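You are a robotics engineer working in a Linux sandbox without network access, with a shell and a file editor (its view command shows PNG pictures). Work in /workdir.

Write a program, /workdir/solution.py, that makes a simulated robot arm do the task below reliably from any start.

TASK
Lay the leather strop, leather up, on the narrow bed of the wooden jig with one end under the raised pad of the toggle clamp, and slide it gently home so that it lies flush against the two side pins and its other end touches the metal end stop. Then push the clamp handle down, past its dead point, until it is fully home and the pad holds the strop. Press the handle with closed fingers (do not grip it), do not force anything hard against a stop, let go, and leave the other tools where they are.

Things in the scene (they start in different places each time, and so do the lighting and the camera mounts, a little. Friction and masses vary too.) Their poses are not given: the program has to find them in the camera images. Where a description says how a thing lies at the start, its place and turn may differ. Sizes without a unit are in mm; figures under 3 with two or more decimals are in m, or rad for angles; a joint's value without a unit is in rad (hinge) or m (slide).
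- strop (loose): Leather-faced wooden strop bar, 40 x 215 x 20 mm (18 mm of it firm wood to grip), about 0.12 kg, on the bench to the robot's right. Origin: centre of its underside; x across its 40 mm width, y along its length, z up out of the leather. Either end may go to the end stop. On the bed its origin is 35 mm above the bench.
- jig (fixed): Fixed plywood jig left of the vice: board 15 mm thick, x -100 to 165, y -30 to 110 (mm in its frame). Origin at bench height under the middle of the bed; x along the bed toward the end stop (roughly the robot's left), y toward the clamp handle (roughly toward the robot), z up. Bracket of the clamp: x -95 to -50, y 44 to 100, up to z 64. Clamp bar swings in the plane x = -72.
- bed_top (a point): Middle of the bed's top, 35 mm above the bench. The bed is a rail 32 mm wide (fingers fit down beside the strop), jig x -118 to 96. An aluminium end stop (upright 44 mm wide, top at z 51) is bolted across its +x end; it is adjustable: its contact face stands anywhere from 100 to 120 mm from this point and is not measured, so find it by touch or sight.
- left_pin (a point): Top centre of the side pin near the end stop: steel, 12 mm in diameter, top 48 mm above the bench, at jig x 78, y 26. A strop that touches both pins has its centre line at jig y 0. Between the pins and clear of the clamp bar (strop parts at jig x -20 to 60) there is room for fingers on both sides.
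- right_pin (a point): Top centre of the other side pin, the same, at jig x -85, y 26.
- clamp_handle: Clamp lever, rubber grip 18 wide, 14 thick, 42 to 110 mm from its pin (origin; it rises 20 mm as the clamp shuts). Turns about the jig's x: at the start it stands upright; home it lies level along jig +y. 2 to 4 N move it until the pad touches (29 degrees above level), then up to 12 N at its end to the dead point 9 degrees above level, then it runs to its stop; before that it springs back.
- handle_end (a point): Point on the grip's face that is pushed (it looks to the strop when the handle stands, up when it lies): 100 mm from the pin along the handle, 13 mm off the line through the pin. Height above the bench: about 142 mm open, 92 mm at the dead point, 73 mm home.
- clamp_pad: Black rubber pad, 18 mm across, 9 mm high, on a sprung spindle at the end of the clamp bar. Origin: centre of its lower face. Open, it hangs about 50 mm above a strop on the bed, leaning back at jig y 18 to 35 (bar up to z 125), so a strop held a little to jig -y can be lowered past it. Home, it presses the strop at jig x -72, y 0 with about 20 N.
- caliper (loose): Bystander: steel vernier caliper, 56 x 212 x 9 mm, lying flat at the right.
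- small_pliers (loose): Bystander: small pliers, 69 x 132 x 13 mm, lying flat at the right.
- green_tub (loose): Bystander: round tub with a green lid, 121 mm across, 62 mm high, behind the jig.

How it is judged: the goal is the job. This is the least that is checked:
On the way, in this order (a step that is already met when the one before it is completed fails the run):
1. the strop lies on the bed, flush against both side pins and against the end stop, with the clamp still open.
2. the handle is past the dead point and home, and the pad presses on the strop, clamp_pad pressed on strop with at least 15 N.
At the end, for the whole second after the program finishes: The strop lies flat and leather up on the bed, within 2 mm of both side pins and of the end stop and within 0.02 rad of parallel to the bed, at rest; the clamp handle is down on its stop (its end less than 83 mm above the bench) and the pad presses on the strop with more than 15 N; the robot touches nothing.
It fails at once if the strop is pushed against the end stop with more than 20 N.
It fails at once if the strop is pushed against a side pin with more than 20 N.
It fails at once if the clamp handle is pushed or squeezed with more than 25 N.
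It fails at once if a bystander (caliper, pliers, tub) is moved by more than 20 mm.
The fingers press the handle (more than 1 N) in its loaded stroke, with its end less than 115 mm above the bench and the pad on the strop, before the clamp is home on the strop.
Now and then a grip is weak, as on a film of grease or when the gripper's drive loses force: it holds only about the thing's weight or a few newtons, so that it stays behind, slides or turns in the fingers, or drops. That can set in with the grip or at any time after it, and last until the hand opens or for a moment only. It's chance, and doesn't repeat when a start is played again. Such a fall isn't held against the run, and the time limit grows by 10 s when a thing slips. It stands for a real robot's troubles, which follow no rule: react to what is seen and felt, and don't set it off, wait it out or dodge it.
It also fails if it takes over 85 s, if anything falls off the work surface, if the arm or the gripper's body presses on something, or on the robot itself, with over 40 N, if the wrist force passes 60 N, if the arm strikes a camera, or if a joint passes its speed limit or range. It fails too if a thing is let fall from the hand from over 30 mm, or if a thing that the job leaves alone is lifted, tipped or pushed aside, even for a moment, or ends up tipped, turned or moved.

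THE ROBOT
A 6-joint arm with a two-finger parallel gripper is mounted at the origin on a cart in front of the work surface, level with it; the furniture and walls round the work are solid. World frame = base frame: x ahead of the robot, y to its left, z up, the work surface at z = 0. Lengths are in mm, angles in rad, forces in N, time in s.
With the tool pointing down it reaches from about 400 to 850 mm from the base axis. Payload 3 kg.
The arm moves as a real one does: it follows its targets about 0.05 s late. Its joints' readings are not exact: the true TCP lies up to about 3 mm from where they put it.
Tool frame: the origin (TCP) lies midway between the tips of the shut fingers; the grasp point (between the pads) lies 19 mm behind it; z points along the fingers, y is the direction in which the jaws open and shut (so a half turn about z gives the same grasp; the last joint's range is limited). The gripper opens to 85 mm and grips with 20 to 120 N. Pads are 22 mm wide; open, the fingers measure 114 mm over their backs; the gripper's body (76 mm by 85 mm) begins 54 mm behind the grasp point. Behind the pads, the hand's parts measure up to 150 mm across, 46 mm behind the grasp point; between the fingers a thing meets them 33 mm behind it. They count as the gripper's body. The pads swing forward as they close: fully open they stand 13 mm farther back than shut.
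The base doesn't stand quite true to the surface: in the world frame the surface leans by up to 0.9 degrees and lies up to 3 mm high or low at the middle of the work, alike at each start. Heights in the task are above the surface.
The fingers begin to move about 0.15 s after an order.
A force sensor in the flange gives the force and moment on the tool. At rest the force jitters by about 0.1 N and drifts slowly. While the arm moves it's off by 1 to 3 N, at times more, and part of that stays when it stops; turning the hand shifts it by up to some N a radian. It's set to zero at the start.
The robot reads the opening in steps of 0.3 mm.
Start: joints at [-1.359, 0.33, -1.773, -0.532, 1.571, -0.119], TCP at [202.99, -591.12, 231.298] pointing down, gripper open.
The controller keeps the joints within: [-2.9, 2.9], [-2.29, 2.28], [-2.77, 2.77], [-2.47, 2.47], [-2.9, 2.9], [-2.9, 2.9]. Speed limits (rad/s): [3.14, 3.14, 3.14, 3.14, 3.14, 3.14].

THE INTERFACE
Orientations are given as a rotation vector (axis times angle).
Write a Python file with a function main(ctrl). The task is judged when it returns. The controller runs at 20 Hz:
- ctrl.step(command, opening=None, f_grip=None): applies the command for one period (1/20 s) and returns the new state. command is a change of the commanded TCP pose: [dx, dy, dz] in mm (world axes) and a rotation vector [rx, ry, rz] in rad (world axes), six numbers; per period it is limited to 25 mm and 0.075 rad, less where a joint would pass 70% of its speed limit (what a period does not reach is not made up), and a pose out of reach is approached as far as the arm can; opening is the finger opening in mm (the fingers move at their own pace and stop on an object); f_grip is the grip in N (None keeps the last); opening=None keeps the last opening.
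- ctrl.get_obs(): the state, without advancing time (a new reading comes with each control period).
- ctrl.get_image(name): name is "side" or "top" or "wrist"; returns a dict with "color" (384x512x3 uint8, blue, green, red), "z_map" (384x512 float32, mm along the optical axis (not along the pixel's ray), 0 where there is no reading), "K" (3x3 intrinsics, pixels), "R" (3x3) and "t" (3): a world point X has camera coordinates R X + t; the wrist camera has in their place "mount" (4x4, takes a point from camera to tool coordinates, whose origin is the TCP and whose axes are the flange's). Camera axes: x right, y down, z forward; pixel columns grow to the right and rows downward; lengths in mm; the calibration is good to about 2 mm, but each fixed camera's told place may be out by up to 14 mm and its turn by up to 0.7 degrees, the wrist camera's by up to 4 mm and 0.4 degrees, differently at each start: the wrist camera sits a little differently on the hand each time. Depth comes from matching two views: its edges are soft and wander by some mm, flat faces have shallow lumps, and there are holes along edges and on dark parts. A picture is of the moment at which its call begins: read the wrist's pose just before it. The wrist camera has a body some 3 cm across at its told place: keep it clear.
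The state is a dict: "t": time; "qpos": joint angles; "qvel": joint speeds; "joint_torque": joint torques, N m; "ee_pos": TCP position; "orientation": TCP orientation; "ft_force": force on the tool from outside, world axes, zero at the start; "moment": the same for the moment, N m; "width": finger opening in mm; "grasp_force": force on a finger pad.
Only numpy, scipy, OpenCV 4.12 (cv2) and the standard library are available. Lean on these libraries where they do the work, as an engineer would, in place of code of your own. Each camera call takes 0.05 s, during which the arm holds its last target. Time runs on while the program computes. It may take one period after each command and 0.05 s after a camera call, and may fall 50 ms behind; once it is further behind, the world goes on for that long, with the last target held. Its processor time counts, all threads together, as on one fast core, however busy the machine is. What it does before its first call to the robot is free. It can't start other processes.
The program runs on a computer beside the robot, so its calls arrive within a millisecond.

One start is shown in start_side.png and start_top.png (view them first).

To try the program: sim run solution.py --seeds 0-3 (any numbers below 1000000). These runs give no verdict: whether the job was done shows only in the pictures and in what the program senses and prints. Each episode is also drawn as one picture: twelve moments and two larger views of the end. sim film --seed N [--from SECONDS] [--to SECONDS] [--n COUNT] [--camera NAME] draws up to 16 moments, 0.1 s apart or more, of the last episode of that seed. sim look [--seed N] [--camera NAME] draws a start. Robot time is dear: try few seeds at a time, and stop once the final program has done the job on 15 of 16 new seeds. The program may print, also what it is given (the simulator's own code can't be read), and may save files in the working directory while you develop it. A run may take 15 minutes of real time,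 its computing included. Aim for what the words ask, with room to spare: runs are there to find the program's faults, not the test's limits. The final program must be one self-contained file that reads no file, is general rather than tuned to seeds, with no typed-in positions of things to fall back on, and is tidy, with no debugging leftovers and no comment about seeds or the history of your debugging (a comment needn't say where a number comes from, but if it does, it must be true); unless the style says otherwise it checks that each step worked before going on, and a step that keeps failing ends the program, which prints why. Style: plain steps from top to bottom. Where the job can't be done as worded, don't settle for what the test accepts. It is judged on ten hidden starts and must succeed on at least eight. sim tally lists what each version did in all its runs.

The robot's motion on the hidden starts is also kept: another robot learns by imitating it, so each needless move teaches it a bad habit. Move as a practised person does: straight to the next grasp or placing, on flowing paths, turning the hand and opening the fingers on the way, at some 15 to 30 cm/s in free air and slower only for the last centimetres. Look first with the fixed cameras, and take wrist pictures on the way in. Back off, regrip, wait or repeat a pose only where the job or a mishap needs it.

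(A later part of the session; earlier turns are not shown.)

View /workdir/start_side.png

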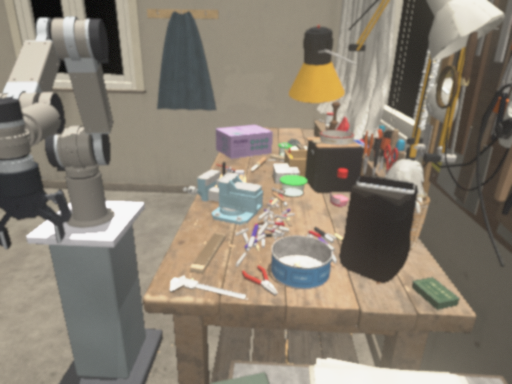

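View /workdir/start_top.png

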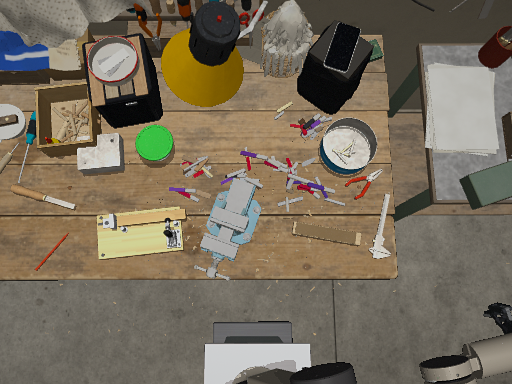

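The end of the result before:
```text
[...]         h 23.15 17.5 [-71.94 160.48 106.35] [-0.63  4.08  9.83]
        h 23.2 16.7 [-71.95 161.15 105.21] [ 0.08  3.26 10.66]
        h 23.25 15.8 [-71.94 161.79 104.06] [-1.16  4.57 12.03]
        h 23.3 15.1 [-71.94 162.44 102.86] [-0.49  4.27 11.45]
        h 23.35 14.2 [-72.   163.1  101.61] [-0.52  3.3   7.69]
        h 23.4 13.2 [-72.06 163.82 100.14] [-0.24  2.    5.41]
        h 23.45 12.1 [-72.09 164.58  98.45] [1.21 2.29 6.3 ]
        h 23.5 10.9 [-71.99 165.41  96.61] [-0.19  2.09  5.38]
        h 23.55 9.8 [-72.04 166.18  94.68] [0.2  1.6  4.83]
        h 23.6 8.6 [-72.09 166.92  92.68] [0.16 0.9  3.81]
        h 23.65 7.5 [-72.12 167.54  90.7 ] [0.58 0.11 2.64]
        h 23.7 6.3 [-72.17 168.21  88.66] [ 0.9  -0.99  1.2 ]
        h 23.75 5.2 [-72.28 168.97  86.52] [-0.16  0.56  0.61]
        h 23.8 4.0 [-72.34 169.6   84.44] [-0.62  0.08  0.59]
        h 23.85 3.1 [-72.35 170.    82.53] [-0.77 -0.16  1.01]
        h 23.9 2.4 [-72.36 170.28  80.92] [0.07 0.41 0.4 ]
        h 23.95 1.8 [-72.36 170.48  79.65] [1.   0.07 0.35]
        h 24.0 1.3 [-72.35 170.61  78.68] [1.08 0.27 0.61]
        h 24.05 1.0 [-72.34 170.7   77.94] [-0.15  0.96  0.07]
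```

```bash
cd /workdir; cat > t5.py <<'E'
import work as W
from work import *
import pickle,sys
np.set_printoptions(precision=2,suppress=True,linewidth=170)
for r,t0,t1 in((6,8.5,9.2),):
  D=pickle.load(open(f'data/r{r}.pkl','rb'))
  for c,op,o in D['log']:
    if t0<o['t']<t1: print(round(o['t'],2),o['ee_pos'],o['ft_force'],round(o['width'],1),round(o['grasp_force'],1))
  print([(round(o['t'],1),round(o['width'],1),round(o['grasp_force'])) for c,op,o in D['log'][66:170:6]])
ls=W.least_squares
for r in(3,4,5,6):
    D=pickle.load(open(f'data/r{r}.pkl','rb'));sc=Scene(View(D['shots'][0][2]))
    n,o,im=D['shots'][-2];v=View(im,pose(*o['ee_pos'],o['orientation'])@TOOL)
    J=onto(v.bench(),sc.jig);x,y,z=local(J,o['ee_pos']);J=J@pose(x-sc.home_x,y-2.5)
    J=v.fit_outline(J,JIG_OUTLINE,12);J=v.fit_outline(J,JIG_OUTLINE,4)
    S=v.fit_outline(J@pose(sc.home_x,0,35),STROP_OUTLINE,8);print(r,local(J,S[:3,3]))
    P=local(J,v.points)
    for px,py in PINS:
        m=(np.hypot(P[:,0]-px,P[:,1]-py)<9)&(abs(P[:,2]-48)<2)&(P[:,1]>21.5);print('  pin',m.sum(),P[m].mean(0),P[m].max(0),P[m].min(0))
        q=v.fit_outline(J,pin_outline(px,py),3)
    m=(abs(P[:,0]+30)<30)&(abs(P[:,2]-15)<3);print('  board',np.percentile(P[m,1],99.7))
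    m=(abs(P[:,0]+30)<30)&(abs(P[:,2]-54)<3);print('  strop',np.percentile(P[m,1],[.5,99.5]))
E
python3 t5.py
```

View /workdir/pics/film_16_4.png

```text
8.55 [564.62 315.73  41.84] [0.86 1.61 5.54] 39.0 27.2
8.6 [564.6  315.73  41.84] [2.32 2.27 6.56] 39.0 27.4
8.65 [564.54 315.7   41.84] [2.79 2.33 7.85] 39.0 27.5
8.7 [564.45 315.66  41.84] [3.03 2.55 9.13] 39.0 27.6
8.75 [564.37 315.63  41.83] [ 3.12  2.68 10.27] 39.0 27.7
8.8 [564.3  315.6   41.82] [ 3.55  2.73 11.85] 39.0 27.9
8.85 [564.25 315.58  41.82] [ 3.31  2.62 12.54] 39.0 27.9
8.9 [564.2  315.56  41.82] [ 3.75  2.69 13.37] 39.0 28.0
8.95 [564.19 315.56  41.82] [ 3.12  2.28 13.49] 39.0 28.0
9.0 [564.18 315.55  41.8 ] [ 4.41  2.54 15.04] 39.0 28.2
9.05 [563.79 315.39  41.82] [ 2.7   2.4  11.62] 39.0 27.7
9.1 [562.56 314.87  42.44] [1.26 1.8  0.95] 39.0 26.8
9.15 [561.9  314.57  45.7 ] [ 0.86  2.11 -1.03] 39.0 26.6
[(3.5, 43.4, 0), (3.8, 38.7, 61), (4.0, 38.7, 61), (4.4, 38.7, 61), (4.7, 38.7, 61), (5.0, 38.7, 61), (5.3, 38.7, 61), (5.6, 38.7, 61), (5.9, 38.7, 61), (6.2, 38.7, 61), (6.5, 38.7, 61), (6.8, 38.4, 66), (7.2, 38.4, 66), (7.5, 38.4, 66), (7.8, 38.4, 66), (8.1, 39.9, 8), (8.4, 39.0, 27), (8.7, 39.0, 28)]
3 [-4.84  1.24 35.  ]
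  pin 65 [-84.84  26.87  47.78] [-79.79  32.04  48.72] [-89.3   21.91  46.62]
  pin 29 [76.59 26.39 47.52] [82.68 30.99 48.58] [72.11 22.83 46.01]
  board 109.32637003920551
  strop [-17.85  19.37]
4 [-4.93  1.19 35.  ]
  pin 60 [-84.81  26.52  47.69] [-77.38  30.85  48.47] [-89.39  22.03  46.06]
  pin 29 [76.38 26.89 47.54] [81.89 30.89 48.32] [71.9  22.74 46.05]
  board 109.98130027361994
  strop [-142.57   19.87]
5 [ 9.51  1.53 35.  ]
  pin 26 [-85.    23.74  47.8 ] [-80.02  25.78  48.77] [-90.17  22.27  46.07]
  pin 38 [76.52 26.69 47.65] [82.58 31.56 49.27] [72.51 22.03 46.04]
  board 109.57172165298573
  strop [-17.85  20.04]
6 [ 5.19  1.07 35.  ]
  pin 45 [-85.36  25.35  47.78] [-80.32  29.43  48.8 ] [-90.39  22.3   46.35]
  pin 32 [76.23 26.31 47.61] [80.81 31.73 48.23] [71.9  22.34 46.26]
  board 109.9348793036208
  strop [-141.39   20.01]
```

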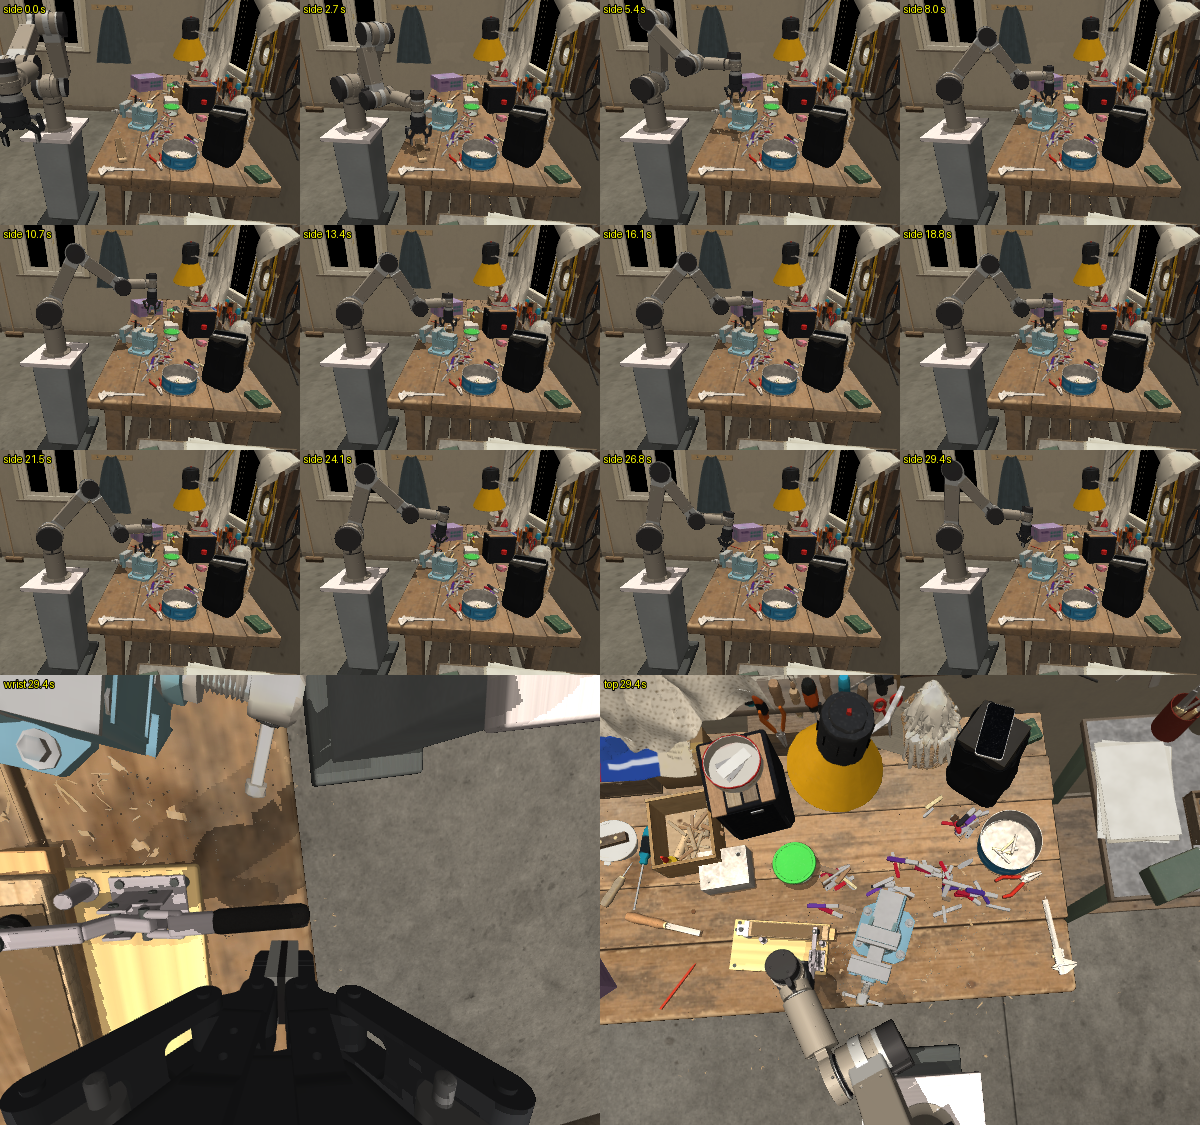

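```bash
cd /workdir; cat > t6.py <<'E'
from work import *
import pickle,sys
np.set_printoptions(precision=2,suppress=True,linewidth=170)
for r,t0,t1 in((6,6.1,7.5),(5,5.0,7.5)):
  D=pickle.load(open(f'data/r{r}.pkl','rb'))
  for c,op,o in D['log']:
    if t0<o['t']<t1: print(round(o['t'],2),o['ee_pos'],o['ft_force'],o['moment'],round(o['width'],1),round(o['grasp_force'],1))
  for n,o,im in D['shots'][2:5]: print(o['t'],View(im,pose(*o['ee_pos'],o['orientation'])@TOOL).held_strop())
E
python3 t6.py
```

```text
6.15 [557.23 157.15 188.61] [ 0.69  0.77 -2.59] [ 0.03 -0.03 -0.  ] 38.7 60.5
6.2 [559.89 167.78 188.63] [ 1.    2.34 -0.56] [ 0.06 -0.03 -0.01] 38.7 60.5
6.25 [562.49 178.18 188.65] [-0.14  1.24 -0.55] [ 0.05 -0.03 -0.01] 38.7 60.5
6.3 [565.03 188.34 188.67] [-1.01  0.5  -0.47] [0.04 0.01 0.  ] 38.7 60.5
6.35 [567.5  198.25 188.69] [-1.25  0.11 -1.05] [ 0.03 -0.   -0.  ] 38.7 60.5
6.4 [569.91 207.89 188.71] [ 1.1   0.62 -0.8 ] [ 0.04 -0.02 -0.01] 38.7 60.5
6.45 [572.25 217.26 188.73] [ 0.66  1.66 -2.14] [ 0.08 -0.03 -0.02] 38.7 60.5
6.5 [574.52 226.33 188.75] [ 0.12  1.46 -0.79] [ 0.04 -0.02 -0.01] 38.7 60.5
6.55 [576.71 235.1  188.76] [ 1.17  1.34 -0.65] [ 0.06 -0.   -0.01] 38.7 60.5
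6.6 [578.82 243.55 188.78] [ 0.8   1.6  -0.88] [ 0.05 -0.03 -0.02] 38.7 60.5
6.65 [580.84 251.68 188.79] [ 0.47  0.94 -1.01] [ 0.05 -0.02 -0.01] 39.0 49.0
6.7 [582.79 259.47 188.81] [ 0.73  0.3  -1.78] [ 0.02 -0.02 -0.  ] 39.6 12.1
6.8 [584.59 268.12 188.21] [ 0.08 -1.65 -1.17] [-0.25 -0.02 -0.01] 38.4 66.7
6.85 [585.67 273.78 187.03] [ 0.5   0.8  -1.02] [ 0.   -0.05 -0.01] 38.4 65.9
6.9 [585.59 280.2  184.01] [2.13 1.8  1.11] [ 0.05 -0.09 -0.  ] 38.4 66.0
6.95 [583.65 286.21 178.54] [0.68 2.41 0.22] [ 0.07  0.01 -0.01] 38.4 66.0
7.0 [582.65 291.98 173.48] [ 0.22  0.99 -0.68] [0.06 0.02 0.  ] 38.4 66.0
7.05 [582.91 297.8  169.68] [ 0.72  1.63 -0.41] [ 0.07 -0.02 -0.01] 38.4 66.0
7.1 [582.77 303.04 165.24] [0.47 1.64 0.28] [ 0.1  -0.06 -0.02] 38.4 66.0
7.15 [581.06 307.21 158.49] [ 0.69  0.5  -0.55] [ 0.06 -0.03 -0.  ] 38.4 66.0
7.2 [578.91 310.66 150.75] [ 0.22  1.26 -0.88] [ 0.06 -0.02 -0.02] 38.4 66.0
7.25 [576.86 313.53 142.71] [ 0.57  1.96 -1.07] [ 0.09 -0.01 -0.01] 38.4 66.0
7.3 [575.05 315.8  134.54] [ 1.56  1.44 -0.  ] [ 0.07 -0.01 -0.01] 38.4 66.0
7.35 [573.59 317.47 126.36] [ 0.51  1.75 -0.51] [ 0.09  0.01 -0.01] 38.4 66.0
7.4 [572.59 318.56 118.34] [-0.36  1.48 -0.99] [ 0.06  0.02 -0.01] 38.4 66.0
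4.1 (array([ 2.51,  0.57, -3.89]), np.float64(-0.0005620744195356482))
6.7 (array([ 2.55, -0.16, -3.56]), np.float64(0.0015049762739358758))
7.4 (array([ 3.58, -0.29, -6.81]), np.float64(-0.007491939090557901))
5.05 [ 443.52 -100.22  192.65] [-3.01 -0.91 -1.19] [ 0.01 -0.01 -0.02] 38.4 60.4
5.1 [446.   -87.81 192.55] [-0.85  0.45 -1.33] [ 0.01 -0.   -0.01] 38.4 60.4
5.15 [448.2  -75.22 192.45] [-2.2  -0.73 -1.67] [ 0.03  0.03 -0.03] 38.4 60.4
5.2 [450.91 -62.75 193.28] [-1.59  0.07 -1.26] [ 0.02 -0.   -0.02] 38.4 60.4
5.25 [453.82 -50.28 194.65] [-2.01  0.38 -2.1 ] [ 0.02  0.01 -0.02] 38.4 60.4
5.3 [456.67 -37.74 195.52] [-2.27 -1.04 -0.25] [ 0.01  0.01 -0.03] 38.4 60.4
5.35 [459.34 -25.14 195.79] [-1.73 -2.36 -1.03] [ 0.01  0.01 -0.01] 38.4 60.4
5.4 [461.97 -12.54 195.89] [-1.85 -1.45 -1.32] [ 0.    0.01 -0.01] 38.4 60.4
5.45 [464.61   0.06 195.93] [-1.19 -0.72 -1.71] [ 0.02  0.01 -0.02] 38.4 60.4
5.5 [467.25  12.62 195.96] [-1.65 -1.49 -1.26] [ 0.02  0.   -0.01] 38.4 60.4
5.55 [469.89  25.16 195.98] [-0.61 -0.67 -0.67] [ 0.02  0.01 -0.02] 38.4 60.4
5.6 [472.53  37.63 196.  ] [-2.22  0.96 -2.12] [ 0.04  0.01 -0.04] 38.4 60.4
5.65 [475.15  50.04 196.02] [-0.53  0.06 -3.01] [ 0.03  0.   -0.02] 38.4 60.4
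5.7 [477.77  62.38 196.04] [-2.07 -1.33 -1.88] [ 0.02  0.01 -0.02] 38.4 60.4
5.75 [480.37  74.62 196.06] [-0.6   1.09 -1.95] [ 0.02  0.   -0.  ] 38.4 60.4
5.8 [482.96  86.75 196.08] [-0.76 -0.64 -2.07] [ 0.03 -0.01 -0.01] 38.4 60.4
5.85 [485.52  98.76 196.09] [-1.47 -0.97 -1.7 ] [ 0.01  0.   -0.01] 38.4 60.4
5.9 [488.07 110.64 196.12] [-2.31  0.49 -1.47] [ 0.02  0.01 -0.02] 38.4 60.4
5.95 [490.57 122.51 196.13] [-2.57  0.1  -2.17] [ 0.03  0.   -0.03] 38.4 60.4
6.0 [493.02 134.34 196.14] [-2.28 -1.73 -0.96] [ 0.03  0.01 -0.01] 38.7 49.9
6.05 [495.45 145.84 196.17] [-0.29 -1.26 -0.04] [ 0.01  0.01 -0.01] 39.6 11.3
6.1 [497.85 157.18 196.21] [-1.71  0.38 -1.51] [ 0.05  0.   -0.01] 39.6 9.8
6.15 [500.16 168.3  196.19] [-0.7   0.24 -1.1 ] [ 0.03  0.01 -0.01] 38.1 64.7
6.2 [502.46 179.21 196.21] [-2.1   1.1  -0.53] [ 0.02 -0.   -0.02] 38.1 64.7
6.25 [504.7  189.88 196.23] [-1.06  0.85 -0.55] [ 0.03  0.   -0.02] 38.1 64.7
6.3 [506.89 200.3  196.25] [-0.48 -0.18 -1.93] [ 0.03 -0.   -0.01] 38.1 64.7
6.35 [509.02 210.46 196.27] [-1.81 -0.64 -2.  ] [ 0.02 -0.   -0.02] 38.1 64.7
6.4 [511.08 220.33 196.28] [-0.96  1.01 -0.61] [ 0.02 -0.01 -0.02] 38.1 64.7
6.45 [513.09 229.92 196.3 ] [-0.09 -0.42 -1.73] [ 0.02  0.   -0.01] 38.1 64.7
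6.5 [515.03 239.19 196.32] [-0.59 -0.93 -1.51] [ 0.02 -0.   -0.01] 38.1 64.7
6.55 [516.9  248.15 196.33] [-0.64  1.37 -0.61] [ 0.04 -0.01 -0.01] 38.1 64.7
6.6 [518.7  256.76 196.34] [-0.61 -0.09 -1.91] [ 0.02 -0.   -0.01] 38.1 64.7
6.65 [520.43 265.02 196.35] [-0.8  -0.32 -1.05] [ 0.02 -0.   -0.01] 38.1 64.7
6.7 [522.08 272.92 196.36] [-2.39 -2.11 -0.62] [ 0.02  0.   -0.02] 38.1 64.7
6.8 [523.17 282.29 195.79] [-0.14 -3.11 -2.03] [-0.26 -0.02  0.01] 38.1 64.8
6.85 [523.67 288.78 194.73] [-0.52 -0.03 -1.3 ] [-0.02 -0.03 -0.02] 38.1 64.8
6.9 [523.15 296.06 192.01] [ 0.32 -0.03 -0.82] [ 0.06 -0.06  0.  ] 38.1 64.8
6.95 [521.25 302.17 187.05] [-2.27  0.47 -0.55] [ 0.01  0.01 -0.02] 38.1 64.8
7.0 [519.99 307.95 182.14] [-0.35 -0.43 -0.93] [ 0.02 -0.01  0.  ] 38.1 64.8
7.05 [519.54 313.51 177.72] [ 0.39 -0.3  -1.94] [0.03 0.   0.  ] 38.1 64.8
7.1 [519.61 318.64 173.48] [-1.66  0.16 -0.62] [ 0.01  0.02 -0.02] 38.1 64.8
7.15 [519.55 323.07 168.65] [-0.14  1.59 -0.12] [ 0.05 -0.05 -0.01] 38.1 64.8
7.2 [518.25 326.38 161.86] [-1.29 -0.03 -0.8 ] [ 0.02 -0.01 -0.  ] 38.1 64.8
7.25 [516.62 328.99 154.23] [-1.4  -0.04 -1.34] [ 0.02  0.01 -0.02] 38.1 64.8
7.3 [515.1  331.07 146.34] [-0.91 -0.84 -1.93] [ 0.02 -0.   -0.01] 38.1 64.8
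7.35 [513.78 332.66 138.32] [-1.8  -1.06 -0.77] [ 0.02  0.   -0.  ] 38.1 64.8
7.4 [512.74 333.78 130.29] [-0.66 -0.05 -1.01] [ 0.03  0.01 -0.  ] 38.1 64.8
7.45 [512.08 334.43 122.37] [-0.74  0.59  0.04] [ 0.02  0.02 -0.01] 38.1 64.8
4.15 (array([ 0.99, -2.11, -3.89]), np.float64(-0.0001346797719510641))
6.7 (array([ 0.98,  0.06, -6.82]), np.float64(0.005646275986893054))
7.45 (array([ 0.97,  0.03, -6.86]), np.float64(0.005732365387221612))
```

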